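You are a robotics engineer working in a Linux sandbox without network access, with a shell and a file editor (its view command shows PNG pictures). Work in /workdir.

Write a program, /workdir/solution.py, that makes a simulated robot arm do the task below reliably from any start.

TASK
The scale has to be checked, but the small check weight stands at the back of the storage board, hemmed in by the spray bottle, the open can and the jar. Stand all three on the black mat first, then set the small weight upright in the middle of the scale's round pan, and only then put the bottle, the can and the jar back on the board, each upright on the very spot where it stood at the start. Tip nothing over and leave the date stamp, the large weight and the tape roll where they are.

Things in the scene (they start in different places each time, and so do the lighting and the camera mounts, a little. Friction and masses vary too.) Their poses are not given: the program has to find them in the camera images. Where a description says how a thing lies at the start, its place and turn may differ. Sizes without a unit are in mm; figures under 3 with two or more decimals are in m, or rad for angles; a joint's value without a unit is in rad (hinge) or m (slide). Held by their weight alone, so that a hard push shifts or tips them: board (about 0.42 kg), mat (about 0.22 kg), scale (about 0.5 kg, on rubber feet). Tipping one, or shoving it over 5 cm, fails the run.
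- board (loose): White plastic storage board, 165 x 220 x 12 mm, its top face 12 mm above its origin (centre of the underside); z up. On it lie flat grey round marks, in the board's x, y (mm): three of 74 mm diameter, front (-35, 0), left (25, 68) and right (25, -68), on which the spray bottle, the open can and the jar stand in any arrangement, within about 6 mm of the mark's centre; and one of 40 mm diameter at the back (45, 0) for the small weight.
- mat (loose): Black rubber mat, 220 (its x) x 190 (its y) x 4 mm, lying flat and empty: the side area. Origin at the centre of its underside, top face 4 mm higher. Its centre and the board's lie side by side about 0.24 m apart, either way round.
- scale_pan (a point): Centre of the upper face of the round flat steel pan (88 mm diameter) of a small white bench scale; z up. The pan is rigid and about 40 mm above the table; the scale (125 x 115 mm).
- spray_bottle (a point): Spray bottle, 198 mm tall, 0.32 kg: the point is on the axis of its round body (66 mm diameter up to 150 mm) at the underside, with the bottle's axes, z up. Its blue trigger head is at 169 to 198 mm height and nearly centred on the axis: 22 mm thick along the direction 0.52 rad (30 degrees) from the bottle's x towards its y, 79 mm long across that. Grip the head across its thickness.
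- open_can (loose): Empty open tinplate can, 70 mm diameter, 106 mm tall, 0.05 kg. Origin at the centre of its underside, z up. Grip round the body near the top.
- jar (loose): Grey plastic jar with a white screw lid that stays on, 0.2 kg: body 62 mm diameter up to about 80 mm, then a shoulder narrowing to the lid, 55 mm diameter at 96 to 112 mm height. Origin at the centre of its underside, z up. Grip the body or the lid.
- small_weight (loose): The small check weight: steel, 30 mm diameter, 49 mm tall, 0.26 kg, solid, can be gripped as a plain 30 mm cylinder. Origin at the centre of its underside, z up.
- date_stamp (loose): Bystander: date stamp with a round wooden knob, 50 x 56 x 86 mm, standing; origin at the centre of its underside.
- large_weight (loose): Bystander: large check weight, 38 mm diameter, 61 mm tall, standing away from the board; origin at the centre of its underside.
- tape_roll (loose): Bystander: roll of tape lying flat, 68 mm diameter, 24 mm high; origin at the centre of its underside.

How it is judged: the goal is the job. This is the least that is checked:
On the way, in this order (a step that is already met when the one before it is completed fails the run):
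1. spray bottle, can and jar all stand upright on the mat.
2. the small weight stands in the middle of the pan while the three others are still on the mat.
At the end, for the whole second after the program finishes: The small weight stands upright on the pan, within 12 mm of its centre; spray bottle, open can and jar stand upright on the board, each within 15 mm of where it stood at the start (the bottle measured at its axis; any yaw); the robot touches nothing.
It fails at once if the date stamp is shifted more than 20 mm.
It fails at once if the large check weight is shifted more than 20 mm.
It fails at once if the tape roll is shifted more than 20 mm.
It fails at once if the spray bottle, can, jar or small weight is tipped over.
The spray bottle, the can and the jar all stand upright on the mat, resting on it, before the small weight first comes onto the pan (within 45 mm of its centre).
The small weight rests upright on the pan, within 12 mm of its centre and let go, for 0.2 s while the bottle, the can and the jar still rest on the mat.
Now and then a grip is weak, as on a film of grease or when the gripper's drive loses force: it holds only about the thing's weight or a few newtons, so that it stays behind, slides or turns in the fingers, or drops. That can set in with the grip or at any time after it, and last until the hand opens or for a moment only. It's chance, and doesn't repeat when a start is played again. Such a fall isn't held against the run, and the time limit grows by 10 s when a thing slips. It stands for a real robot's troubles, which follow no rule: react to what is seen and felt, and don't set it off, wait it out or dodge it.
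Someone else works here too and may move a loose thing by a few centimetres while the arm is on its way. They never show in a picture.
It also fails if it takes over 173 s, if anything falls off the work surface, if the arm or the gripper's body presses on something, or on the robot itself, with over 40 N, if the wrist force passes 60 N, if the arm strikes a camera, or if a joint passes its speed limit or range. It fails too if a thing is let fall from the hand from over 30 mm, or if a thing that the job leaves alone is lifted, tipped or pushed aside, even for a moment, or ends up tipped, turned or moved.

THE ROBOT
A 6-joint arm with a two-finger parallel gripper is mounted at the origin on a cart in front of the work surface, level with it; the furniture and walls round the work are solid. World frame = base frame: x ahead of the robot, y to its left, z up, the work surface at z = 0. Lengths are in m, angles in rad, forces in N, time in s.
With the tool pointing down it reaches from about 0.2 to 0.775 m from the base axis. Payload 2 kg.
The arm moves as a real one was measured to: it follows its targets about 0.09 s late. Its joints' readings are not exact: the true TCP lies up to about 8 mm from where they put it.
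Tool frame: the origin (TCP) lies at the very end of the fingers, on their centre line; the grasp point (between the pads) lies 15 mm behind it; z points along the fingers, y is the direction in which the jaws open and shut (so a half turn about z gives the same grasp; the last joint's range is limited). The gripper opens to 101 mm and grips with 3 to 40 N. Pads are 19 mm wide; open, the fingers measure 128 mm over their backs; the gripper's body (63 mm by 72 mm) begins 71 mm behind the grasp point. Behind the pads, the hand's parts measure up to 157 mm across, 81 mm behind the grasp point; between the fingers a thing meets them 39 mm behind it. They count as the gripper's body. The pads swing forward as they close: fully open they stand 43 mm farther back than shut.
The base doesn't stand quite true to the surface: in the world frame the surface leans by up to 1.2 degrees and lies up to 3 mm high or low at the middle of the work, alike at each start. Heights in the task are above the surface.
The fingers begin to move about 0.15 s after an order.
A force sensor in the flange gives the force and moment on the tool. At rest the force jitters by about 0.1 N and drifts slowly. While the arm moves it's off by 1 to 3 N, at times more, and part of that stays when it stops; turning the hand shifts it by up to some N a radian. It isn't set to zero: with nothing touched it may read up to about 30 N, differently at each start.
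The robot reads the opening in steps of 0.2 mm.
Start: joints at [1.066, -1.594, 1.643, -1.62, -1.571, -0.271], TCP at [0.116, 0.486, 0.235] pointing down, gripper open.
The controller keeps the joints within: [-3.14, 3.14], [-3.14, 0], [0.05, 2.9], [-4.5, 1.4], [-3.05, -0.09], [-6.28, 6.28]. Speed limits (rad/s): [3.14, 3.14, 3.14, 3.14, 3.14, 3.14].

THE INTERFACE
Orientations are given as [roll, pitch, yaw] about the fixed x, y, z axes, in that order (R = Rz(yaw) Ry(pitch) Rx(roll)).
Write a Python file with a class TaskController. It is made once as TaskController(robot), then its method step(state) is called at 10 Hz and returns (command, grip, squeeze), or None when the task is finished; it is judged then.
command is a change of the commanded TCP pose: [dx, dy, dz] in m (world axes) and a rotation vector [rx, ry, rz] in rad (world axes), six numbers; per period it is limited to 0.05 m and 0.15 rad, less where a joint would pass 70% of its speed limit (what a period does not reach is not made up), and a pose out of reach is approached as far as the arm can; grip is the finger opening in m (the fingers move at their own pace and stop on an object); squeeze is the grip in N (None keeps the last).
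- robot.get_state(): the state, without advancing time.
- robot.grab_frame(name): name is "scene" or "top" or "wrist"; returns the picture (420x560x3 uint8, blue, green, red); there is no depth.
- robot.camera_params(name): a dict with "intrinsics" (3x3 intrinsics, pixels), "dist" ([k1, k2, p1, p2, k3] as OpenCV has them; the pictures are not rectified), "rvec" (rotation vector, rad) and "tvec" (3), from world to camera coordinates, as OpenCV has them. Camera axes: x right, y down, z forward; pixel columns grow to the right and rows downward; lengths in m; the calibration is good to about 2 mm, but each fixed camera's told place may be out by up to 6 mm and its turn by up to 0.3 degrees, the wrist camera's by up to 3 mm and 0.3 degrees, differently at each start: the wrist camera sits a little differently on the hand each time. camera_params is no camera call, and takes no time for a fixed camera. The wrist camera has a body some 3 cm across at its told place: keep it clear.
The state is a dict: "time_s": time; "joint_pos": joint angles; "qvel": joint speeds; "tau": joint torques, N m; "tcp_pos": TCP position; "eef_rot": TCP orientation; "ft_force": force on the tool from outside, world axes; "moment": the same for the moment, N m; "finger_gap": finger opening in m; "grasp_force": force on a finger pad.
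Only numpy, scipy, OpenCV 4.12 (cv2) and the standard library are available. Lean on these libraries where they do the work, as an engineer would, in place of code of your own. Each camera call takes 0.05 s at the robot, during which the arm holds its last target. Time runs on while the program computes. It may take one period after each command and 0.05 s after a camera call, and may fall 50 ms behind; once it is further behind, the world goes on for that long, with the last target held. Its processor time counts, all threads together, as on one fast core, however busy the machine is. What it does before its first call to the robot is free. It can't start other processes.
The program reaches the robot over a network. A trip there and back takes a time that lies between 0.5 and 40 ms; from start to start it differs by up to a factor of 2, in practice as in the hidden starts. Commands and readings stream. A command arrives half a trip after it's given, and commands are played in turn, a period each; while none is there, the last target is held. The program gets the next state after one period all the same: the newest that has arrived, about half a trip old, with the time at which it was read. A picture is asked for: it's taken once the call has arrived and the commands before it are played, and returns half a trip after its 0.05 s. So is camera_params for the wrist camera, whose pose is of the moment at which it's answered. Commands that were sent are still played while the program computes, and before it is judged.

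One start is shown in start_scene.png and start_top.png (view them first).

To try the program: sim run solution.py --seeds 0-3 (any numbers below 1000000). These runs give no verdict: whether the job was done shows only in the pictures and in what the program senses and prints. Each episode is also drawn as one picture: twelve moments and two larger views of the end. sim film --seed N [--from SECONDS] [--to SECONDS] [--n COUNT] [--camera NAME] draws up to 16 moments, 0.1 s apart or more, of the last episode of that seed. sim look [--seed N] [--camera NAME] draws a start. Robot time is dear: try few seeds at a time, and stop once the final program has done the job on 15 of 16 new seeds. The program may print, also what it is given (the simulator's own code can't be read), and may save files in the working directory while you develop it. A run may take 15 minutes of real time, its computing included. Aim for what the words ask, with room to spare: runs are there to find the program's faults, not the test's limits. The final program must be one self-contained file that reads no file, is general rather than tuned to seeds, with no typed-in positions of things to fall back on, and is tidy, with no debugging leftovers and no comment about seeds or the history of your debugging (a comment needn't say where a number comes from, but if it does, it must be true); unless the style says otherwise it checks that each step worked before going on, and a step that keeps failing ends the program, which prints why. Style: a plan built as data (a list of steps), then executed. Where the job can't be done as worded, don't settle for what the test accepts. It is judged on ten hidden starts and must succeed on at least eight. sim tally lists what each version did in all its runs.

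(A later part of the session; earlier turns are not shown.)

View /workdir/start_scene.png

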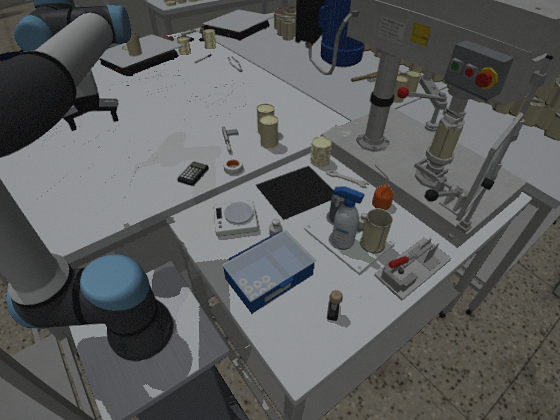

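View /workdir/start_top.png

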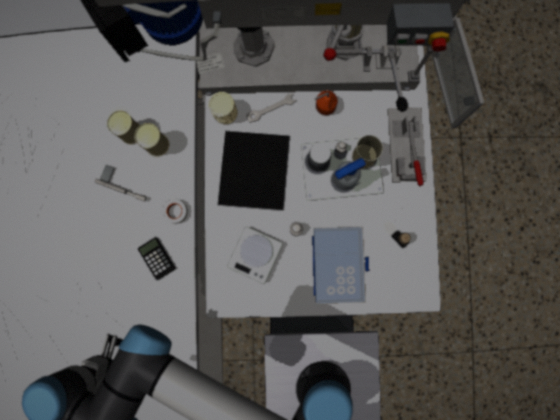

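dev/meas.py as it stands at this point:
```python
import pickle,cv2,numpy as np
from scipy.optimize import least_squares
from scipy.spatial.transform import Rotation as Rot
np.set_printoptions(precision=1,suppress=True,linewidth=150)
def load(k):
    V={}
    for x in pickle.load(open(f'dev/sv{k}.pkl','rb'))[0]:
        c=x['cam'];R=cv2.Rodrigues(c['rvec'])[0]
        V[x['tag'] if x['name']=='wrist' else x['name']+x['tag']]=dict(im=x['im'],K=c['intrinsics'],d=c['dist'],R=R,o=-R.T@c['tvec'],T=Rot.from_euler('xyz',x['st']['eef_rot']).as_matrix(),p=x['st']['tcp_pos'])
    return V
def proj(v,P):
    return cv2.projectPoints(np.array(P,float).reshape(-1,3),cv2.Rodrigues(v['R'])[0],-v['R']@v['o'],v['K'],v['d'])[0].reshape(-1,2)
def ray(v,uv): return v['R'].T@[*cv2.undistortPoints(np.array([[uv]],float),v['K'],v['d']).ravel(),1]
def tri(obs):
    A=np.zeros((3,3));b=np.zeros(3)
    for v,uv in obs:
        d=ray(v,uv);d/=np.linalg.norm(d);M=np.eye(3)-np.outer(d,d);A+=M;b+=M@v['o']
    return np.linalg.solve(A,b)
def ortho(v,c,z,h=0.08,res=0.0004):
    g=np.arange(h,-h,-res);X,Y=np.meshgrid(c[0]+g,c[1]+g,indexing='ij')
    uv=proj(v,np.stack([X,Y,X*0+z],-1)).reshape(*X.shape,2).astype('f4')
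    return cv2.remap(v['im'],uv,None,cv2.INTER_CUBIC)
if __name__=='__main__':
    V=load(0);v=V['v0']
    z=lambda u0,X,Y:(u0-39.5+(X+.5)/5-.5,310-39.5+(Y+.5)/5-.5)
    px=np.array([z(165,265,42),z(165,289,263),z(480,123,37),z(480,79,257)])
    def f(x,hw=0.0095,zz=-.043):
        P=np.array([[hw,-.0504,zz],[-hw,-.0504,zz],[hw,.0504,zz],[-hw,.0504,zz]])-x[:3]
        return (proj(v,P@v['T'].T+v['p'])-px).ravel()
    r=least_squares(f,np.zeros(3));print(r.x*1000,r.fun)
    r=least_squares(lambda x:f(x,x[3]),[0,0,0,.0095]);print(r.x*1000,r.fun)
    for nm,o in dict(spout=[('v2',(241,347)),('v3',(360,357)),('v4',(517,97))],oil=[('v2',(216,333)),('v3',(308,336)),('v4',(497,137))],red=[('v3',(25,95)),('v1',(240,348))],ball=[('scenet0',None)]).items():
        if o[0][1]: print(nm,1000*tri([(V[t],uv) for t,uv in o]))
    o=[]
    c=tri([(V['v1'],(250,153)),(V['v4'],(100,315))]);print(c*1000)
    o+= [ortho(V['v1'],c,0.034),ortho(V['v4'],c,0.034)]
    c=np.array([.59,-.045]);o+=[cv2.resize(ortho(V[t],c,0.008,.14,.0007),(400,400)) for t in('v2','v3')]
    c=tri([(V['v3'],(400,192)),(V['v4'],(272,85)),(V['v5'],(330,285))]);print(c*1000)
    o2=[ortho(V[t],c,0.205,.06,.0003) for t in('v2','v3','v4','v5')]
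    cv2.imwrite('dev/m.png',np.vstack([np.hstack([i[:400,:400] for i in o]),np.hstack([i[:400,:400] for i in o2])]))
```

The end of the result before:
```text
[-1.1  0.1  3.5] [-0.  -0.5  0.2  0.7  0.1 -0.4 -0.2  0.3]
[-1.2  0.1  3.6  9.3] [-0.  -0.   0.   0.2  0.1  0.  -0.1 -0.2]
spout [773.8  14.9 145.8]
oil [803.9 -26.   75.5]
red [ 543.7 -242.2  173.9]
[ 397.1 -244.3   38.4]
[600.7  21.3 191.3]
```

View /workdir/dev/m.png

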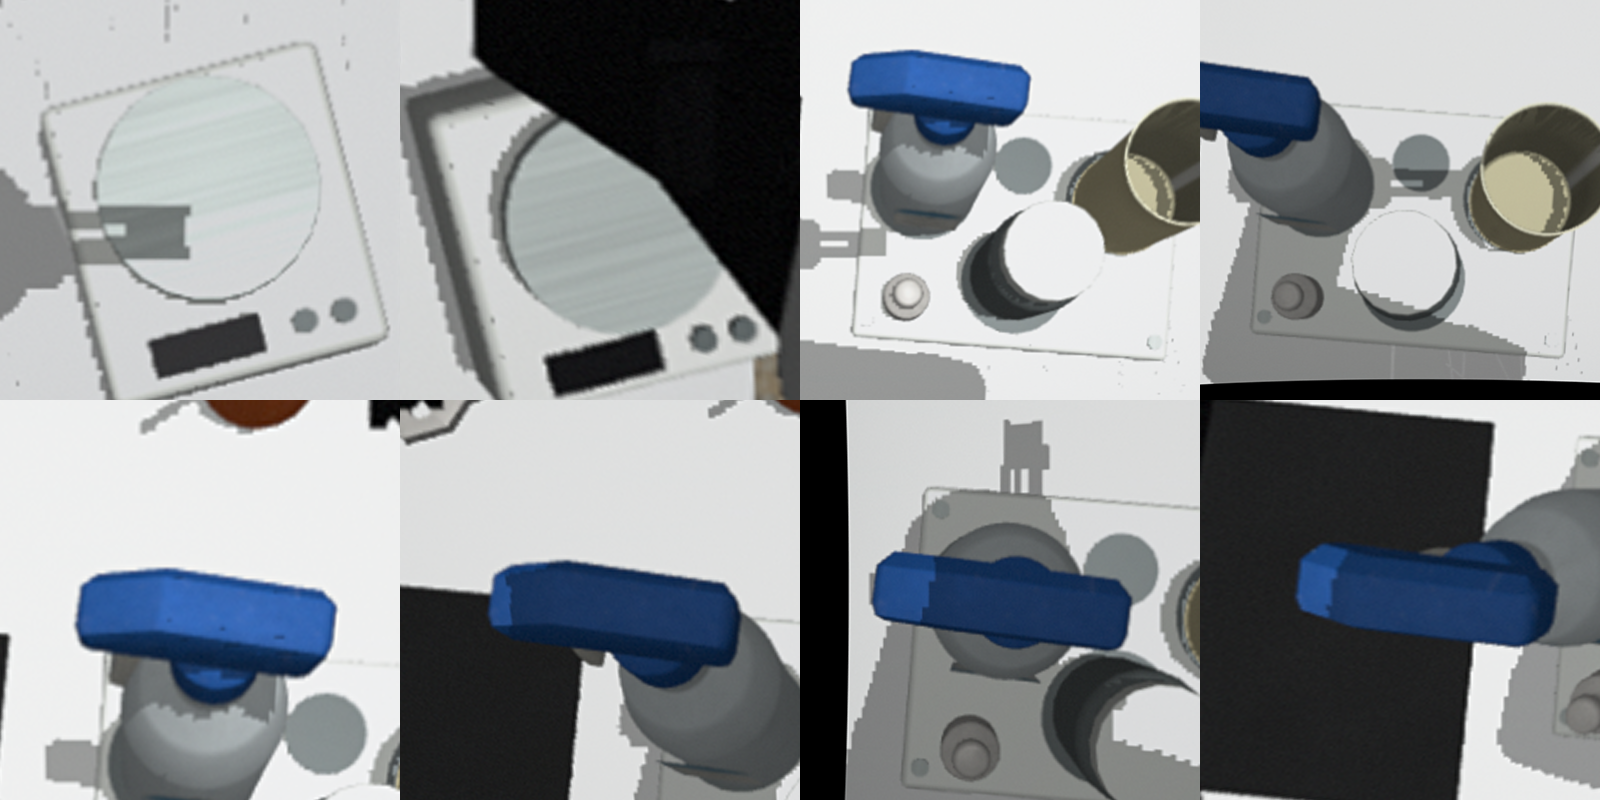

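```bash
cd /workdir; cat > dev/vision.py <<'E'
from dataclasses import dataclass
from itertools import permutations

import cv2
import numpy as np
from scipy.ndimage import gaussian_filter1d
from scipy.optimize import least_squares
from scipy.sparse import coo_matrix
from scipy.sparse.csgraph import dijkstra
from scipy.spatial.transform import Rotation

MM = 1e-3
UP = np.array([0.0, 0.0, 1.0])


# ---------------------------------------------------------------- geometry
# A pose is the array (x, y, z of the underside, yaw).

def rot_z(angle):
    c, s = np.cos(angle), np.sin(angle)
    return np.array([[c, -s, 0], [s, c, 0], [0, 0, 1]])


def to_world(pose, points):
    return np.asarray(points) @ rot_z(pose[3]).T + pose[:3]


def to_local(pose, points):
    return (np.asarray(points) - pose[:3]) @ rot_z(pose[3])


def apart(a, b):
    """Horizontal distance between two poses or points."""
    return float(np.hypot(a[0] - b[0], a[1] - b[1]))


def wrap(angle):
    return (angle + np.pi) % (2 * np.pi) - np.pi


def circle(radius, z, count, x=0.0, y=0.0):
    """Points and tangents (count x 6) of a level circle."""
    a = np.linspace(0, 2 * np.pi, count, endpoint=False)
    c, s, o = np.cos(a), np.sin(a), np.zeros(count)
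    return np.c_[x + radius * c, y + radius * s, z + o, -s, c, o]


def line(a, b, count):
    """Points and tangents (count x 6) of a straight edge, short of its ends."""
    a, b = np.asarray(a, float), np.asarray(b, float)
    along = (np.arange(count)[:, None] + 0.5) / count
    return np.c_[a + along * (b - a), np.tile((b - a) / np.linalg.norm(b - a), (count, 1))]


def rectangle(length, width, z, count, x=0.0, y=0.0):
    corners = [(x + i * length / 2, y + j * width / 2, z)
               for i, j in ((1, -1), (1, 1), (-1, 1), (-1, -1), (1, -1))]
    return np.vstack([line(a, b, count) for a, b in zip(corners, corners[1:])])


def hidden(points, eye, discs):
    """Which points are hidden from the eye by level discs (rows of x, y, z, radius)."""
    if not len(discs):
        return np.zeros(len(points), bool)
    ray = eye - points
    share = (discs[:, 2] - points[:, 2:]) / ray[:, 2:]
    miss = np.hypot(points[:, :1] + share * ray[:, :1] - discs[:, 0],
                    points[:, 1:2] + share * ray[:, 1:2] - discs[:, 1])
    return ((share > 1e-6) & (miss < discs[:, 3])).any(axis=1)


# ---------------------------------------------------------------- shapes
# A shape tells, for an eye given in its own frame, which edges can be seen and
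# which tints are expected where.

BLUE, TAN, DARK = range(3)


class Shape:
    contrast = None          # BGR weights of the colour step from inside to outside, if known
    turns = False            # whether its yaw can be seen
    discs = np.zeros((0, 4))  # what it hides: x, y, z, radius

    def tints(self, eye):
        """A list of (points, tint, weight)."""
        return []


class Turned(Shape):
    """A stack of upright cylinders, each given in mm as (radius, bottom, top)."""

    def __init__(self, *cylinders):
        self.cylinders = np.array(cylinders) * MM
        self.radius, self.height = self.cylinders[:, 0].max(), self.cylinders[:, 2].max()
        self.discs = np.array([(0, 0, z, r - 0.05 * MM) for r, low, high in self.cylinders
                               for z in np.linspace(low + 2 * MM, high, 5)])

    def visible(self, rows, eye):
        return rows[~hidden(rows[:, :3], eye, self.discs)]

    def flanks(self, eye, radius, low, high):
        """The two straight outline edges of a cylinder."""
        off = np.arccos(min(1.0, radius / (np.hypot(*eye[:2]) + 1e-9)))
        rows = []
        for angle, ends in ((off, (low, high)), (-off, (high, low))):
            foot = rot_z(np.arctan2(eye[1], eye[0]) + angle)[:, 0] * radius
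            count = int((high - low) * np.hypot(*eye[:2]) / eye[2] * np.sin(off) / (0.2 * radius))
            rows.append(line(foot + ends[0] * UP, foot + ends[1] * UP, count))
        return np.vstack(rows)

    def edges(self, eye):
        rows = [circle(self.cylinders[0, 0], self.cylinders[0, 1], 24)]
        for radius, low, high in self.cylinders:
            rows += [circle(radius, high, 40), self.flanks(eye, radius, low, high)]
        return self.visible(np.vstack(rows), eye)

    def wall(self, eye, radius, heights):
        return self.visible(np.vstack([circle(radius, z, 12) for z in heights]), eye)[:, :3]


class Can(Turned):
    def tints(self, eye):
        inside = np.vstack([circle(0.028, self.height, 12)[:, :3],
                            self.wall(eye, self.radius, (0.02, 0.06))])
        return [(inside, TAN, 0.8), (self.wall(eye, 0.043, (0.02, self.height)), TAN, -0.6)]


class Jar(Turned):
    def tints(self, eye):
        lid = circle(0.02, self.height, 12)[:, :3]
        return [(lid, DARK, -0.6), (lid, TAN, -0.6), (lid, BLUE, -0.6),
                (self.wall(eye, self.radius, (0.015, 0.04, 0.065)), DARK, 0.5)]


class Bottle(Turned):
    """Known by its blue head; the nozzle points along x."""
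    contrast = np.array([-1.0, 0.0, 1.0])
    turns = True
    HEAD = [(-31, 10.5, 173), (-31, 10.5, 194), (-28, 8, 198), (22, 8, 198), (22, 10.5, 195),
            (43, 10.5, 188), (46, 7, 188), (46, 7, 177), (43, 10.5, 176)]
    COLLAR = (15, 153, 168)

    def __init__(self):
        super().__init__((33, 0, 125), (22, 125, 150), self.COLLAR)
        self.height = 0.198
        self.head = np.array([(x, side * y, z) for x, y, z in self.HEAD for side in (1, -1)]) * MM
        self.head_discs = np.array([(x, 0, z, 12) for x in range(-22, 39, 10)
                                    for z in (176, 192)]) * MM
        self.discs = np.vstack([self.discs, self.head_discs])

    def edges(self, eye):
        rays = self.head - eye
        order = cv2.convexHull((rays[:, :2] / -rays[:, 2:]).astype(np.float32),
                               returnPoints=False).ravel()
        hull = self.head[order]
        head = np.vstack([line(a, b, int(np.linalg.norm((b - a)[:2]) / (3 * MM)) + 1)
                          for a, b in zip(hull, np.roll(hull, -1, axis=0))])
        radius, low, high = self.cylinders[-1]
        collar = np.vstack([circle(radius, low, 24), self.flanks(eye, radius, low, high)])
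        behind = head[:, :3] + (head[:, :3] - eye) * 0.3
        return np.vstack([head[~hidden(behind, eye, self.discs[10:15])],
                          self.visible(collar, eye)])

    def tints(self, eye):
        body = self.wall(eye, self.radius, (0.04, 0.1))
        return [(self.head_discs[:, :3], BLUE, 1.0), (body, BLUE, -1.0), (body, TAN, -0.3),
                (rectangle(0.1, 0.055, 0.187, 5, x=0.007)[:, :3], BLUE, -1.0)]


class Mat(Shape):
    contrast = np.ones(3) / 3
    turns = True
    size, height = np.array([0.22, 0.19]), 0.004

    def edges(self, eye):
        return rectangle(*self.size, self.height / 2, 20)

    def tints(self, eye):
        return [(rectangle(*(self.size - 0.02), 0, 6)[:, :3], DARK, 1.0),
                (rectangle(*(self.size + 0.02), 0, 6)[:, :3], DARK, -1.0)]


class Board(Shape):
    turns = True
    size, height = np.array([0.165, 0.22]), 0.012
    MARKS = np.array([(-35, 0, 37), (25, 68, 37), (25, -68, 37), (45, 0, 20)]) * MM
    HOLE = (71.5, 99, 5)

    def edges(self, eye):
        x, y, r = np.array(self.HOLE) * MM
        return np.vstack([rectangle(*self.size, 0.009, 20)]
                         + [circle(r, self.height, 24, x, y) for x, y, r in self.MARKS]
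                         + [circle(r, self.height, 8, i * x, j * y)
                            for i in (1, -1) for j in (1, -1)])


class Scale(Shape):
    """Its origin lies on the table under the pan's centre; the display is towards -x."""
    turns = True
    height = 0.04
    DISPLAY = (16, 45, 34, -61, 16)
    BUTTONS = (-61, -24, -40, 5)
    BODY = (125, 115, 32, -13)

    def edges(self, eye):
        d, (bx, by1, by2, br), b = (np.array(v) * MM for v in (self.DISPLAY, self.BUTTONS, self.BODY))
        return np.vstack([circle(0.044, self.height, 48),
                          rectangle(*d[:3], 6, *d[3:]), rectangle(*b[:3], 8, b[3]),
                          circle(br, d[2], 8, bx, by1), circle(br, d[2], 8, bx, by2)])

    def tints(self, eye):
        length, width, z, x, y = np.array(self.DISPLAY) * MM
        return [(rectangle(length / 3, width - 0.008, z, 3, x, y)[:, :3], DARK, 0.8),
                (rectangle(length + 0.014, width + 0.014, z, 3, x, y)[:, :3], DARK, -0.5),
                (circle(0.035, self.height, 10)[:, :3], DARK, -0.3),
                (circle(0.035, self.height, 10)[:, :3], BLUE, -0.5)]


SHAPES = {
    "bottle": Bottle(),
    "can": Can((35, 0, 106)),
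    "jar": Jar((31, 0, 80), (27.5, 96, 112)),
    "weight": Turned((15, 0, 33), (9, 40, 47)),
    "mat": Mat(),
    "board": Board(),
    "scale": Scale(),
}


# ---------------------------------------------------------------- vision

def sample(image, uv):
    """Bilinear samples of an image at an array of pixels (rows x columns x 2)."""
    return cv2.remap(image, uv.astype(np.float32), None, cv2.INTER_LINEAR)


class View:
    """One rectified picture, its camera pose and the feature maps used for matching."""

    def __init__(self, picture, camera, blur=1.0):
        self.K = np.asarray(camera["intrinsics"], float)
        self.R = cv2.Rodrigues(np.asarray(camera["rvec"], float))[0]
        self.eye = -self.R.T @ np.ravel(camera["tvec"])
        picture = cv2.undistort(picture, self.K, np.asarray(camera["dist"], float))
        self.image = cv2.GaussianBlur(picture.astype(np.float32), (0, 0), 0.7)
        self.clear = np.zeros(picture.shape[:2], np.uint8)
        self.clear[3:-3, 3:-3] = 1

        pixels = self.image[::6, ::6].reshape(-1, 3)
        level = pixels.min(axis=1)
        low, high = np.percentile(level, (75, 95))
        white = pixels[(level >= low) & (level <= high)].mean(axis=0)
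        b, g, r = (plane / np.float32(w) for plane, w in zip(cv2.split(self.image), white))
        grey = (b + g + r) / 3
        self.tints = np.clip(cv2.merge([((b - r) / (b + r + 0.1) - 0.15) / 0.2,
                                        ((np.minimum(r, g) - b) / (g + 0.1) - 0.06) / 0.08,
                                        (0.6 - grey) / 0.3]), 0, 1)
        # Edge direction as a doubled angle, so that either polarity counts and clutter cancels.
        xx = xy = yy = 0
        for plane in (b, r):
            plane = np.log(plane + 0.15)
            gx, gy = (cv2.Sobel(plane, -1, i, 1 - i, scale=1 / 8) for i in (1, 0))
            xx, xy, yy = xx + gx * gx, xy + gx * gy, yy + gy * gy
        energy = xx + yy + 0.025 ** 2
        self.lines = cv2.GaussianBlur(cv2.merge([(xx - yy) / energy, 2 * xy / energy]), (0, 0), blur)

    def project(self, points):
        q = (points - self.eye) @ (self.K @ self.R).T
        return q[..., :2] / np.maximum(q[..., 2:], 1e-3)

    def normals(self, points, tangents):
        """Image normals of edges; outward for an outline that runs anticlockwise from above."""
        t = self.project(points + tangents * MM) - self.project(points)
        return np.c_[-t[:, 1], t[:, 0]] / (np.linalg.norm(t, axis=1, keepdims=True) + 1e-9)

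    def sees(self, points, blockers):
        return (sample(self.clear, self.project(points)[None])[0] > 0) & ~hidden(points, self.eye, blockers)

    def blank_out(self, points):
        """Ignore the part of the picture that a convex body covers."""
        hull = cv2.convexHull(np.clip(self.project(points), -5000, 5000).astype(np.int32))
        for plane in (self.clear, self.tints, self.lines):
            cv2.fillConvexPoly(plane, hull, (0, 0, 0))

    def find_edges(self, uv, normals, reach, contrast):
        """Offset in pixels along each normal to the best edge within reach, and its weight."""
        steps = np.arange(-reach - 1, reach + 1.1, 0.5)
        profile = sample(self.image, uv[:, None] + steps[:, None] * normals[:, None])
        slope, steps = profile[:, 2:] - profile[:, :-2], steps[1:-1]
        slope = np.abs(slope).max(axis=2) if contrast is None else np.maximum(slope @ contrast, 0)
        strength = slope / (profile[:, 1:-1].mean(axis=2) + 30)
        peaks = (slope[:, 1:-1] >= slope[:, :-2]) & (slope[:, 1:-1] > slope[:, 2:])
        merit = peaks * np.sqrt(strength[:, 1:-1]) * np.exp(-0.7 * (steps[1:-1] / reach) ** 2)
        row, best = np.arange(len(uv)), merit.argmax(axis=1) + 1
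        left, mid, right = (slope[row, best + k] for k in (-1, 0, 1))
        shift = np.clip(0.25 * (right - left) / (2 * mid - left - right + 1e-6), -0.25, 0.25)
        weight = np.clip((strength[row, best] - 0.008) / 0.04, 0, 1) * peaks.any(axis=1)
        return steps[best] + shift, weight


NO_BLOCKERS = np.zeros((0, 4))


def placed_edges(shape, pose, view):
    rows = shape.edges(to_local(pose, view.eye))
    return to_world(pose, rows[:, :3]), rows[:, 3:] @ rot_z(pose[3]).T


def match(shape, pose, shifts, views, use_edges=True):
    """How well the shape fits the views at the pose moved by each of the shifts (n x 3)."""
    score = np.zeros(len(shifts))
    for view in views:
        for points, tint, weight in shape.tints(to_local(pose, view.eye)):
            if len(points):
                uv = view.project(shifts[:, None] + to_world(pose, points))
                score += weight * sample(view.tints, uv)[..., tint].mean(axis=1)
        if use_edges:
            points, tangents = placed_edges(shape, pose, view)
            nx, ny = view.normals(points, tangents).T
            expected = np.c_[nx * nx - ny * ny, 2 * nx * ny].ravel() / len(points)
            found = sample(view.lines, view.project(shifts[:, None] + points))
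            score += found.reshape(len(shifts), -1) @ expected.astype(np.float32)
    return score / len(views)


def grid(reach_x, reach_y, step):
    xs, ys = (np.arange(-round(r / step), round(r / step) + 1) * step for r in (reach_x, reach_y))
    return np.stack(np.meshgrid(xs, ys, 0.0), axis=-1).reshape(-1, 3)


def search(shape, pose, shifts, views, turns=(0.0,), use_edges=True):
    """The best matching pose among the shifts and turns of a guess, and its score."""
    best = []
    for turn in turns:
        turned = pose + (0, 0, 0, turn)
        score = match(shape, turned, shifts, views, use_edges)
        best.append((turned + np.append(shifts[score.argmax()], 0), score.max()))
    return max(best, key=lambda found: found[1])


def refine(shape, guess, views, blockers=NO_BLOCKERS, z_spread=0.3 * MM, reaches=(5, 3, 2)):
    """Fit the shape's edges to the views. Gives the pose and the share of edges confirmed."""
    pose, spread = guess, np.array([0.02, 0.02, z_spread, 0.3 if shape.turns else 1e-4])
    support = 0.0
    for reach in reaches:
        terms = []
        for view in views:
            points, tangents = placed_edges(shape, pose, view)
            keep = view.sees(points, blockers)
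            if keep.sum() < 8:
                continue
            points, normals = points[keep], view.normals(points[keep], tangents[keep])
            uv = view.project(points)
            offset, weight = view.find_edges(uv, normals, reach, shape.contrast)
            motions = [*np.eye(3), np.cross(UP, points - pose[:3])]
            slopes = [((view.project(points + 1e-4 * m) - uv) * normals).sum(axis=1) / 1e-4
                      for m in motions]
            terms.append(np.c_[np.transpose(slopes), offset, weight])
        if not terms:
            return guess, 0.0
        slopes, offset, weight = np.split(np.vstack(terms), (4, 5), axis=1)
        offset, weight = offset.ravel(), weight.ravel()

        def residuals(change):
            miss = (slopes @ (change * spread) - offset) / (0.3 * reach)
            robust = np.sign(miss) * np.sqrt(np.log1p(miss ** 2) * weight)
            return np.r_[robust, 3 * (change + (pose - guess) / spread)]

        change = least_squares(residuals, np.zeros(4), method="lm").x * spread
        pose = pose + change
        support = np.mean((np.abs(slopes @ change - offset) < 1.2) * np.minimum(2 * weight, 1))
    return pose, float(support)


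# ---------------------------------------------------------------- the hand

FULL_GAP = 0.101
PAD_WIDTH = 0.019


def setback(gap):
    """How far the fingertips stand behind the TCP: they swing on 55 mm links."""
    return 0.055 * (0.9983 - np.sqrt(1 - min(0.0576 + gap / 0.11, 0.98) ** 2))


def tool_frame(state):
    return np.asarray(state["tcp_pos"]), Rotation.from_euler("xyz", state["eef_rot"]).as_matrix()


def blank_out_hand(view, state):
    origin, axes = tool_frame(state)
    half, tip = state["finger_gap"] / 2, -setback(state["finger_gap"])
    for side in (1, -1):
        finger = [(x * w, side * (half + y), tip + z) for x in (1, -1) for w, y, z in (
            (0.012, -0.002, 0.002), (0.012, 0.016, 0.002), (0.015, -0.002, -0.035), (0.018, 0.032, -0.035))]
        view.blank_out(np.array(finger) @ axes.T + origin)
    links = [(x, y, tip - 0.035) for x in (0.019, -0.08) for y in (0.09, -0.09)]
    view.blank_out(np.array(links) @ axes.T + origin)


def mount_error(views, states):
    """The wrist camera's true offset from its told place (tool axes), from the open fingertips."""
    pads = []
    for side in (1, -1):
        y, z, x = side * states[0]["finger_gap"] / 2, -setback(FULL_GAP), PAD_WIDTH / 2
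        corners = [(x, y + side * 0.0115, z), (x, y + side * 0.0055, z)], \
                  [(x, y, z), (-x, y, z)], [(-x, y, z), (-x, y, z - 0.015)]
        pads += [line(*ends[::-side], 8) for ends in corners]
    pads, error = np.vstack(pads), np.zeros(3)
    for reach in (11, 5, 2):
        terms = []
        for view, state in zip(views, states):
            origin, axes = tool_frame(state)
            points = (pads[:, :3] - error) @ axes.T + origin
            uv, normals = view.project(points), view.normals(points, pads[:, 3:] @ axes.T)
            offset, weight = view.find_edges(uv, normals, reach, np.ones(3) / 3)
            terms.append((view, (origin, axes), uv + offset[:, None] * normals, normals, weight))

        def residuals(e):
            return np.concatenate([((view.project((pads[:, :3] - e * MM) @ axes.T + origin) - found)
                                    * normals).sum(axis=1) * weight
                                   for view, (origin, axes), found, normals, weight in terms] + [e / 10])

        error = least_squares(residuals, error / MM, loss="soft_l1", f_scale=0.3).x * MM
    return error
E
cat > dev/t1.py <<'E'
import sys,pickle,time; sys.path.insert(0,'dev')
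from vision import *
np.set_printoptions(precision=1,suppress=True,linewidth=150)
def load(k):
    d=pickle.load(open(f'dev/sv{k}.pkl','rb'))[0]
    F=[View(x['im'],x['cam']) for x in d[:2]]
    w=[x for x in d if x['name']=='wrist']
    W=[View(x['im'],x['cam'],1.5) for x in w]
    e=mount_error(W[:3],[x['st'] for x in w[:3]]); print('mount',e*1e3,[mount_error([a],[x['st']])*1e3 for a,x in zip(W[:4],w)])
    for v,x in zip(W,w):
        v.eye=v.eye+tool_frame(x['st'])[1]@e; blank_out_hand(v,x['st'])
    return F,W
def draw(v,P,S=1.5):
    im=v.image*(0.6+0.4*v.clear[...,None]); im=cv2.resize((255*(im/255)**.7).astype('uint8'),None,fx=S,fy=S,interpolation=cv2.INTER_CUBIC)
    for n,p in P.items():
        for u in v.project(placed_edges(SHAPES[n],p,v)[0]): cv2.circle(im,tuple(int(a) for a in np.clip(((u+.5)*S-.5)*16,-1e5,1e5)),12,(0,0,255),-1,cv2.LINE_AA,4)
    return im
def detect(F,W):
    P={}
    t=time.process_time()
    def rep(n,s):
        nonlocal t; print(n,P[n]*[1e3,1e3,1e3,57.3],np.round(s,2).tolist(),round(time.process_time()-t,2)); t=time.process_time()
    p,s=search(SHAPES['mat'],np.array([.6,0.05,0,0]),grid(.15,.3,.008),F[:1],use_edges=False)
    p,s=search(SHAPES['mat'],p,grid(.02,.02,.003),F,np.arange(-.3,.31,.05));P['mat']=p;rep('mat',s)
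    c=np.array([p[0],p[1]+(.24 if p[1]<.07 else -.24),.012,0])
    for n in('bottle','can','jar'):
        P[n],s=search(SHAPES[n],c,grid(.12,.14,.004),F,np.arange(0,6.2,.785) if n=='bottle' else (0,));rep(n,s)
    p,s=max([search(SHAPES['scale'],np.array([.4,y,0,0]),grid(.15,.16,.006),F,np.arange(-.6,.61,.3)) for y in(.2,-.2)],key=lambda a:a[1])
    P['scale']=p;rep('scale',s)
    for n in list(P):
        tu={'bottle':np.r_[np.arange(-.6,.61,.15),np.pi+np.arange(-.6,.61,.15)],'scale':np.arange(-.2,.21,.07),'mat':(0,)}.get(n,(0,))
        p,s=search(SHAPES[n],P[n],grid(.02,.02,.002),W[:4],tu)
        P[n],q=refine(SHAPES[n],p,W[:6],z_spread=.01);rep(n,[s,q])
    c[2]=P['can'][2]
    p,s=search(SHAPES['weight'],c,grid(.11,.13,.002),W[2:4]);P['weight'],q=refine(SHAPES['weight'],p,W[:6],z_spread=.01);rep('weight',[s,q])
    c[2]-=.012
    p,s=search(SHAPES['board'],c,grid(.05,.04,.002),W[2:4],np.arange(-.2,.21,.04));P['board'],q=refine(SHAPES['board'],p,W[:6],z_spread=.01);rep('board',[s,q])
    return P
if __name__=='__main__':
  o=[];PP=[]
  for k in range(3):
    F,W=load(k);P=detect(F,W);PP.append(P)
    o.append(np.hstack([draw(W[i],P) for i in ((1,0,1)[k],3)]))
  pickle.dump(PP,open('dev/P.pkl','wb'))
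  cv2.imwrite('dev/m.png',np.vstack(o))
E
OMP_NUM_THREADS=1 python3 dev/t1.py
```

View /workdir/dev/m.png

```text
mount [-3.7  1.2  3.2] [array([-1.6,  1.6,  2. ]), array([-1.5, -1.8, -2.2]), array([-1. ,  2.3,  0.6]), array([-2.3,  2.5,  3. ])]
mat [568.  191.    0.   -5.7] 1.75 0.04
bottle [600.   7.  12.  90.] 1.46 0.4
can [ 592. -133.   12.    0.] 1.17 0.04
jar [540. -57.  12.   0.] 1.01 0.06
scale [ 400.  -248.     0.    17.2] 1.13 0.39
mat [567.7 200.8  -3.5  -5.5] [0.86, 0.45] 0.02
bottle [601.5  12.9   8.4  82.5] [0.76, 0.39] 0.24
can [ 590.2 -124.8   11.     0. ] [0.71, 0.51] 0.02
jar [540.  -50.6  12.9   0. ] [0.71, 0.45] 0.03
scale [ 405.7 -246.2   -4.    14.7] [0.34, 0.94] 0.1
weight [525.4  21.9  14.4   0. ] [0.6, 0.65] 0.18
board [570.7 -55.1   0.7  -4.5] [0.39, 0.44] 0.43
mount [ 2.1 -1.  -6.5] [array([-2.2, -2. , -0.1]), array([-3.2, -0.8, -1.4]), array([ 2.2, -1.1, -7. ]), array([-1.5, -0.4,  2.8])]
mat [608.  -68.    0.   -2.9] 1.91 0.04
bottle [640. 248.  12.  45.] 1.14 0.35
can [624. 116.  12.   0.] 0.96 0.04
jar [580. 192.  12.   0.] 0.94 0.05
scale [358.  218.    0.   17.2] 0.82 0.35
mat [599.8 -65.4   7.9  -2.3] [1.01, 0.64] 0.02
bottle [637.6 256.7   9.5  24.6] [0.56, 0.38] 0.23
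can [621.2 120.8  11.6   0. ] [0.59, 0.5] 0.02
jar [573.3 195.3  13.6   0. ] [0.64, 0.48] 0.03
scale [349.4 229.1   2.1  23.4] [0.33, 0.59] 0.1
weight [655.3 180.4   8.    0. ] [0.4, 0.49] 0.16
board [606.  190.8  -0.   -6.4] [0.31, 0.41] 0.39
mount [-0.8  0.2  2.7] [array([-0.5,  1.7,  7.9]), array([ 1.4, -0. ,  4.4]), array([-0.4,  0.3,  2.1]), array([-2.1,  1.9,  5.6])]
mat [613.  -62.    0.    2.9] 1.88 0.04
bottle [581. 186.  12.  45.] 1.41 0.36
can [641. 250.  12.   0.] 0.6 0.04
jar [641. 114.  12.   0.] 0.86 0.05
scale [ 346. -266.    0.    0.] 1.13 0.36
mat [614.  -54.1  -3.6   4. ] [1.14, 0.7] 0.02
bottle [583.6 195.6   6.7  47. ] [0.75, 0.41] 0.24
can [644.4 260.    4.1   0. ] [0.4, 0.5] 0.03
jar [643.4 123.3  12.9   0. ] [0.47, 0.51] 0.03
scale [ 352.3 -252.    -3.4    6.5] [0.33, 0.88] 0.1
weight [662.6 187.9   5.6   0. ] [0.35, 0.55] 0.16
board [619.3 192.7  -7.6  -1.7] [0.34, 0.48] 0.43
```

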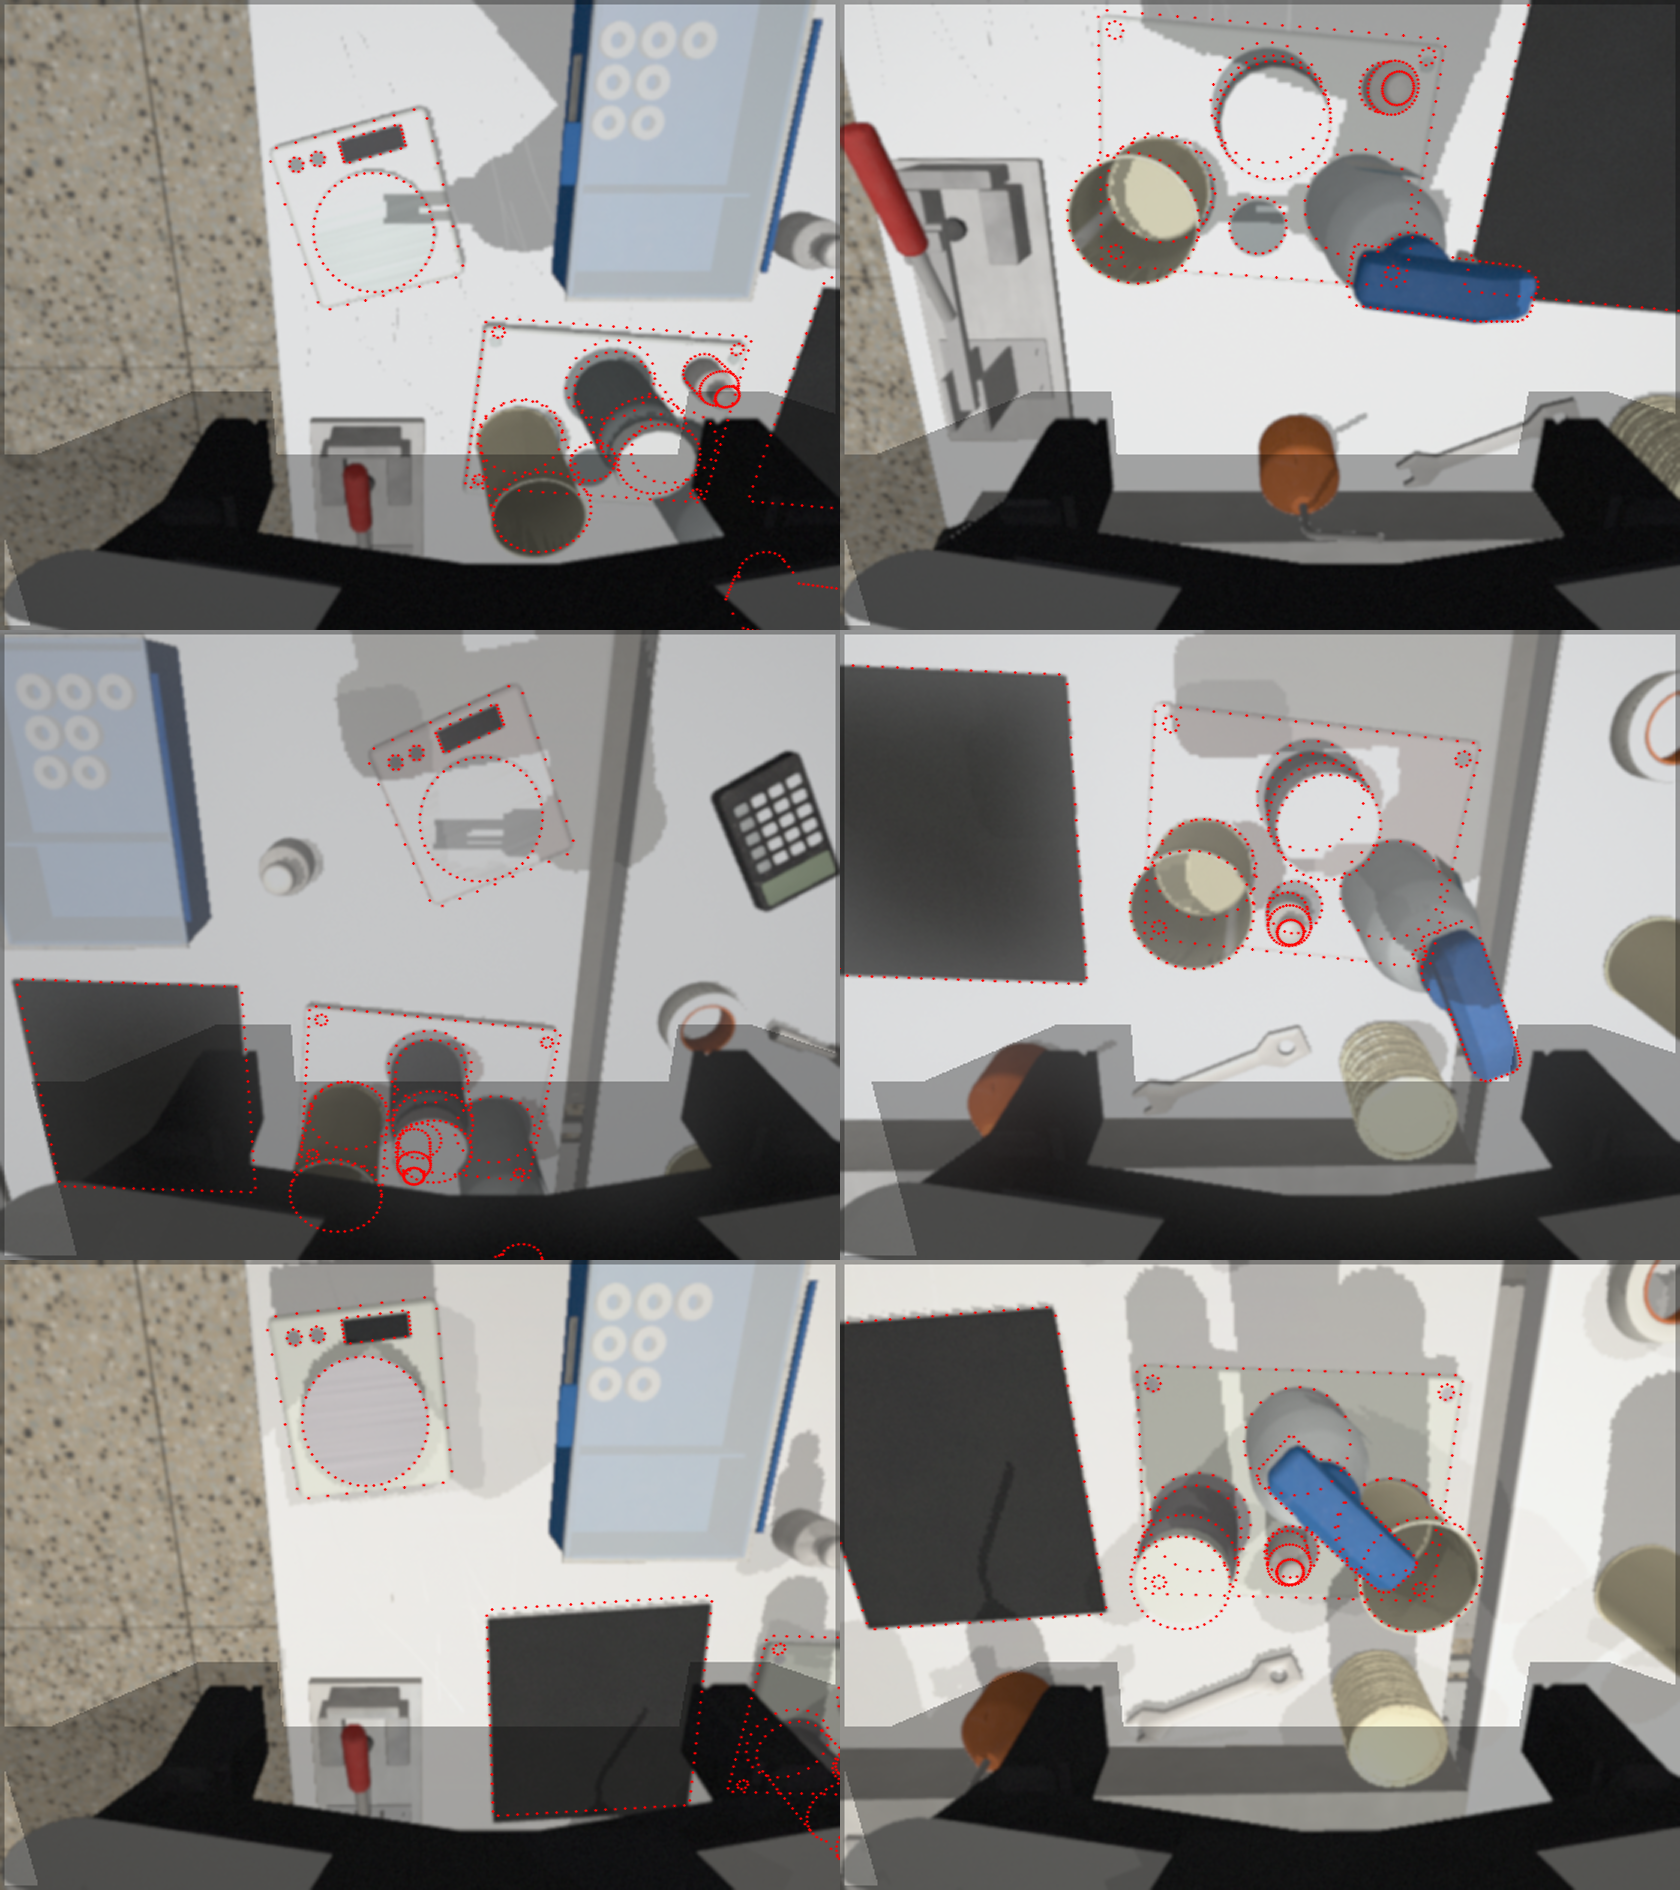

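```bash
cd /workdir; sed -i 's/ends\[::-side\]/ends[::side]/' dev/vision.py; OMP_NUM_THREADS=1 python3 dev/t1.py | grep -v "0. *0. *[-0-9.]*\] [0-9]"; cat > dev/t2.py <<'E'
import sys; sys.path.insert(0,'dev')
from t1 import *
PP=pickle.load(open('dev/P.pkl','rb'))
for k in range(3):
    F,W=load(k);P=PP[k]
    for n in('can','jar','weight','bottle','mat','board'):
        bl=np.vstack([np.c_[to_world(P[m],SHAPES[m].discs[:,:3]),SHAPES[m].discs[:,3]] for m in('can','jar','bottle','weight') if m!=n])
        print(n.ljust(7),*[f"{((r:=refine(SHAPES[n],P[n],[v],bl))[0]-P[n])[[0,1,3]]*[1e3,1e3,57.3]} {r[1]:.2f}" for v in W[2:7]],sep=' | ')
        print('   z',*[f"{refine(SHAPES[n],P[n],[v],bl,.02)[0][2]*1e3:.1f}" for v in W[2:7]])
E
python3 dev/t2.py
```

```text
mount [-1.1  0.1  3.4] [array([-1.1,  0.1,  3.4]), array([-1. ,  0.1,  3.2]), array([-1.1,  0.1,  3.4]), array([-1.2,  0.1,  3.5])]
mat [568.  191.    0.   -5.7] 1.75 0.04
bottle [600.   7.  12.  90.] 1.46 0.41
can [ 592. -133.   12.    0.] 1.17 0.05
jar [540. -57.  12.   0.] 1.01 0.06
scale [ 400.  -248.     0.    17.2] 1.13 0.44
mat [566.8 200.   -8.5  -5.5] [0.88, 0.49] 0.03
bottle [599.9  12.1   6.2  82.6] [0.76, 0.65] 0.24
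can [ 588.8 -127.1    6.7    0. ] [0.74, 0.66] 0.02
jar [537.3 -52.1   7.6   0. ] [0.72, 0.54] 0.03
scale [ 403.3 -247.4   -6.2   14.7] [0.34, 0.83] 0.1
weight [522.5  23.4   6.8   0. ] [0.63, 0.62] 0.22
board [570.5 -55.7  -3.3  -4.8] [0.4, 0.52] 0.42
mount [-0.5  2.5  3.2] [array([-0.5,  2.5,  3.1]), array([ 4.2, -1.1, -4.6]), array([-0.5,  2.5,  3.3]), array([-0.6,  2.5,  3.2])]
mat [608.  -68.    0.   -2.9] 1.91 0.04
bottle [640. 248.  12.  45.] 1.14 0.38
can [624. 116.  12.   0.] 0.96 0.04
jar [580. 192.  12.   0.] 0.94 0.05
scale [358.  218.    0.   17.2] 0.82 0.37
mat [602.3 -61.8  -1.6  -2.2] [1.1, 0.69] 0.02
bottle [638.7 258.7   2.1  24.4] [0.57, 0.5] 0.25
can [622.7 124.5   5.    0. ] [0.52, 0.66] 0.02
jar [574.7 197.7   5.9   0. ] [0.65, 0.58] 0.03
scale [351.2 233.8  -1.2  24.7] [0.31, 0.64] 0.1
weight [654.5 182.5   6.6   0. ] [0.4, 0.63] 0.15
board [606.6 193.7  -5.9  -6.4] [0.31, 0.48] 0.41
mount [1.3 1.7 1.8] [array([1.3, 1.7, 1.8]), array([1.3, 1.7, 1.8]), array([1.3, 1.7, 1.9]), array([1.3, 1.7, 1.9])]
mat [613.  -62.    0.    2.9] 1.88 0.04
bottle [581. 186.  12.  45.] 1.41 0.37
can [641. 250.  12.   0.] 0.6 0.04
jar [641. 114.  12.   0.] 0.86 0.05
mat [611.6 -52.6  -2.5   4.1] [1.15, 0.74] 0.02
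bottle [583.8 198.9   2.5  46.8] [0.76, 0.76] 0.24
can [644.6 261.7   2.4   0. ] [0.41, 0.66] 0.02
jar [643.2 124.8   6.    0. ] [0.47, 0.6] 0.03
scale [ 350.3 -250.5   -2.8    6.5] [0.33, 0.88] 0.1
weight [663.7 191.1  -1.2   0. ] [0.35, 0.69] 0.14
board [617.6 194.7  -8.3  -1.6] [0.34, 0.54] 0.4
mount [-1.1  0.1  3.4] [array([-1.1,  0.1,  3.4]), array([-1. ,  0.1,  3.2]), array([-1.1,  0.1,  3.4]), array([-1.2,  0.1,  3.5])]
can     | [-1.5 -0.7  0. ] 0.79 | [0.4 0.2 0. ] 0.82 | [-1.2 -0.   0. ] 0.77 | [1.1 1.2 0. ] 0.76 | [0. 0. 0.] 0.00
   z 2.9 5.7 3.8 -0.9 6.7
jar     | [ 0.4 -0.4  0. ] 0.79 | [2.2 1.4 0. ] 0.73 | [0.3 0.2 0. ] 0.73 | [1.2 2.8 0. ] 0.76 | [-1.8 -1.7  0. ] 0.74
   z 3.3 1.9 3.9 3.0 5.6
weight  | [-2.2 -0.9  0. ] 0.74 | [ 0.2 -1.1  0. ] 0.95 | [0.2 0.3 0. ] 0.85 | [-0.5  2.2  0. ] 0.74 | [-3.2 -1.6  0. ] 0.62
   z -1.0 2.2 3.9 7.4 14.4
bottle  | [-1.6 -0.2 -1.2] 0.73 | [ 0.4 -0.1  0. ] 0.74 | [-0.1  0.6 -0.1] 0.90 | [0.7 4.1 0. ] 0.84 | [-3.5 -0.8  0.6] 0.71
   z 3.2 -2.1 8.0 10.7 2.5
mat     | [ 0.1 -0.3 -0. ] 1.00 | [ 2.5  1.6 -0.1] 1.00 | [0. 0. 0.] 0.00 | [ 2.2  4.1 -0.2] 0.78 | [-2.1 -1.9  0. ] 1.00
   z -9.0 -7.3 -8.5 -4.4 -8.4
board   | [-1.3 -0.7 -0.2] 0.77 | [ 0.4 -0.1 -0.2] 0.90 | [-0.5  0.3 -0.2] 0.82 | [0.8 1.1 0.5] 0.85 | [-2.   0.3  0.2] 0.59
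   z -1.9 -0.5 -2.9 -0.5 -8.5
mount [-0.5  2.5  3.2] [array([-0.5,  2.5,  3.1]), array([ 4.2, -1.1, -4.6]), array([-0.5,  2.5,  3.3]), array([-0.6,  2.5,  3.2])]
can     | [ 2.1 -0.8  0. ] 0.81 | [-0.2 -1.1  0. ] 0.71 | [-1.3  0.1  0. ] 0.76 | [ 0.2 -0.   0. ] 0.60 | [3.6 2.  0. ] 0.75
   z -0.9 0.5 1.2 -6.0 4.8
jar     | [1.6 1.4 0. ] 0.88 | [-0.1  0.4  0. ] 0.73 | [-2.6 -0.3  0. ] 0.65 | [-1.5  2.8  0. ] 0.77 | [3.4 3.4 0. ] 1.00
   z -0.5 -1.5 -4.1 3.9 7.1
weight  | [2.7 0.1 0. ] 0.67 | [-0.3 -0.7  0. ] 0.78 | [0.  0.3 0. ] 0.57 | [0.4 0.6 0. ] 0.83 | [0. 0. 0.] 0.00
   z 11.0 6.4 2.3 -4.3 6.6
bottle  | [5.9 2.4 0.1] 0.78 | [-0.   0.2 -0.4] 0.61 | [ 0.1  0.2 -0.4] 0.83 | [1.5 1.8 1.6] 0.65 | [0. 0. 0.] 0.00
   z 3.5 -0.5 1.0 -0.4 2.1
mat     | [ 1.7 -0.1 -0. ] 1.00 | [-0.2  0.2 -0.1] 1.00 | [-2.4  0.   0.2] 0.94 | [0. 0. 0.] 0.00 | [ 3.8  0.2 -0.1] 1.00
   z -1.9 -3.4 -3.3 -1.6 -2.5
board   | [ 1.1 -0.1 -0.1] 0.69 | [-0.  -0.2  0. ] 0.89 | [-2.5 -0.6 -0.3] 0.89 | [-0.4  2.   0. ] 0.84 | [ 3.2 -0.1  0. ] 0.55
   z -2.1 -4.4 -8.7 -4.6 -2.7
mount [1.3 1.7 1.8] [array([1.3, 1.7, 1.8]), array([1.3, 1.7, 1.8]), array([1.3, 1.7, 1.9]), array([1.3, 1.7, 1.9])]
can     | [ 0.4 -0.1  0. ] 0.80 | [-0.2 -1.3  0. ] 0.76 | [-0.2 -0.1  0. ] 0.86 | [0.1 0.4 0. ] 0.81 | [0. 0. 0.] 0.00
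   z -4.1 -12.3 -9.9 -1.5 2.4
jar     | [ 1.5 -0.   0. ] 0.78 | [ 0.  -0.6  0. ] 0.65 | [-1.1  0.7  0. ] 0.86 | [0.4 0.9 0. ] 0.66 | [3.1 1.7 0. ] 0.79
   z 1.1 -3.3 -0.6 -2.8 1.9
weight  | [ 0.4 -0.1  0. ] 0.80 | [-0.8 -0.7  0. ] 0.81 | [-1.5  1.6  0. ] 0.79 | [0.6 0.6 0. ] 0.80 | [0. 0. 0.] 0.00
   z -2.7 0.6 -9.3 -4.8 -1.2
bottle  | [ 0.3 -0.5 -0.6] 0.79 | [-0.3 -0.6  0.2] 0.77 | [-0.3  0.1  0.2] 0.97 | [ 0.3  0.5 -0.1] 0.81 | [0. 0. 0.] 0.00
   z 5.1 -4.0 4.0 0.5 2.5
mat     | [ 1.4  0.1 -0.1] 1.00 | [ 0.  -0.  -0.2] 1.00 | [-0.8  2.8  0.2] 1.00 | [0. 0. 0.] 0.00 | [ 3.6  0.7 -0.2] 1.00
   z -3.8 -3.4 -3.8 -2.5 -3.0
board   | [ 0.7  0.7 -0.6] 0.79 | [-0.7 -0.3  0.1] 0.82 | [-1.3  1.6 -0.6] 0.75 | [ 1.1  0.7 -0.3] 0.82 | [ 3.3  3.  -0. ] 0.77
   z -5.2 -5.5 -5.1 -6.4 -7.3
```

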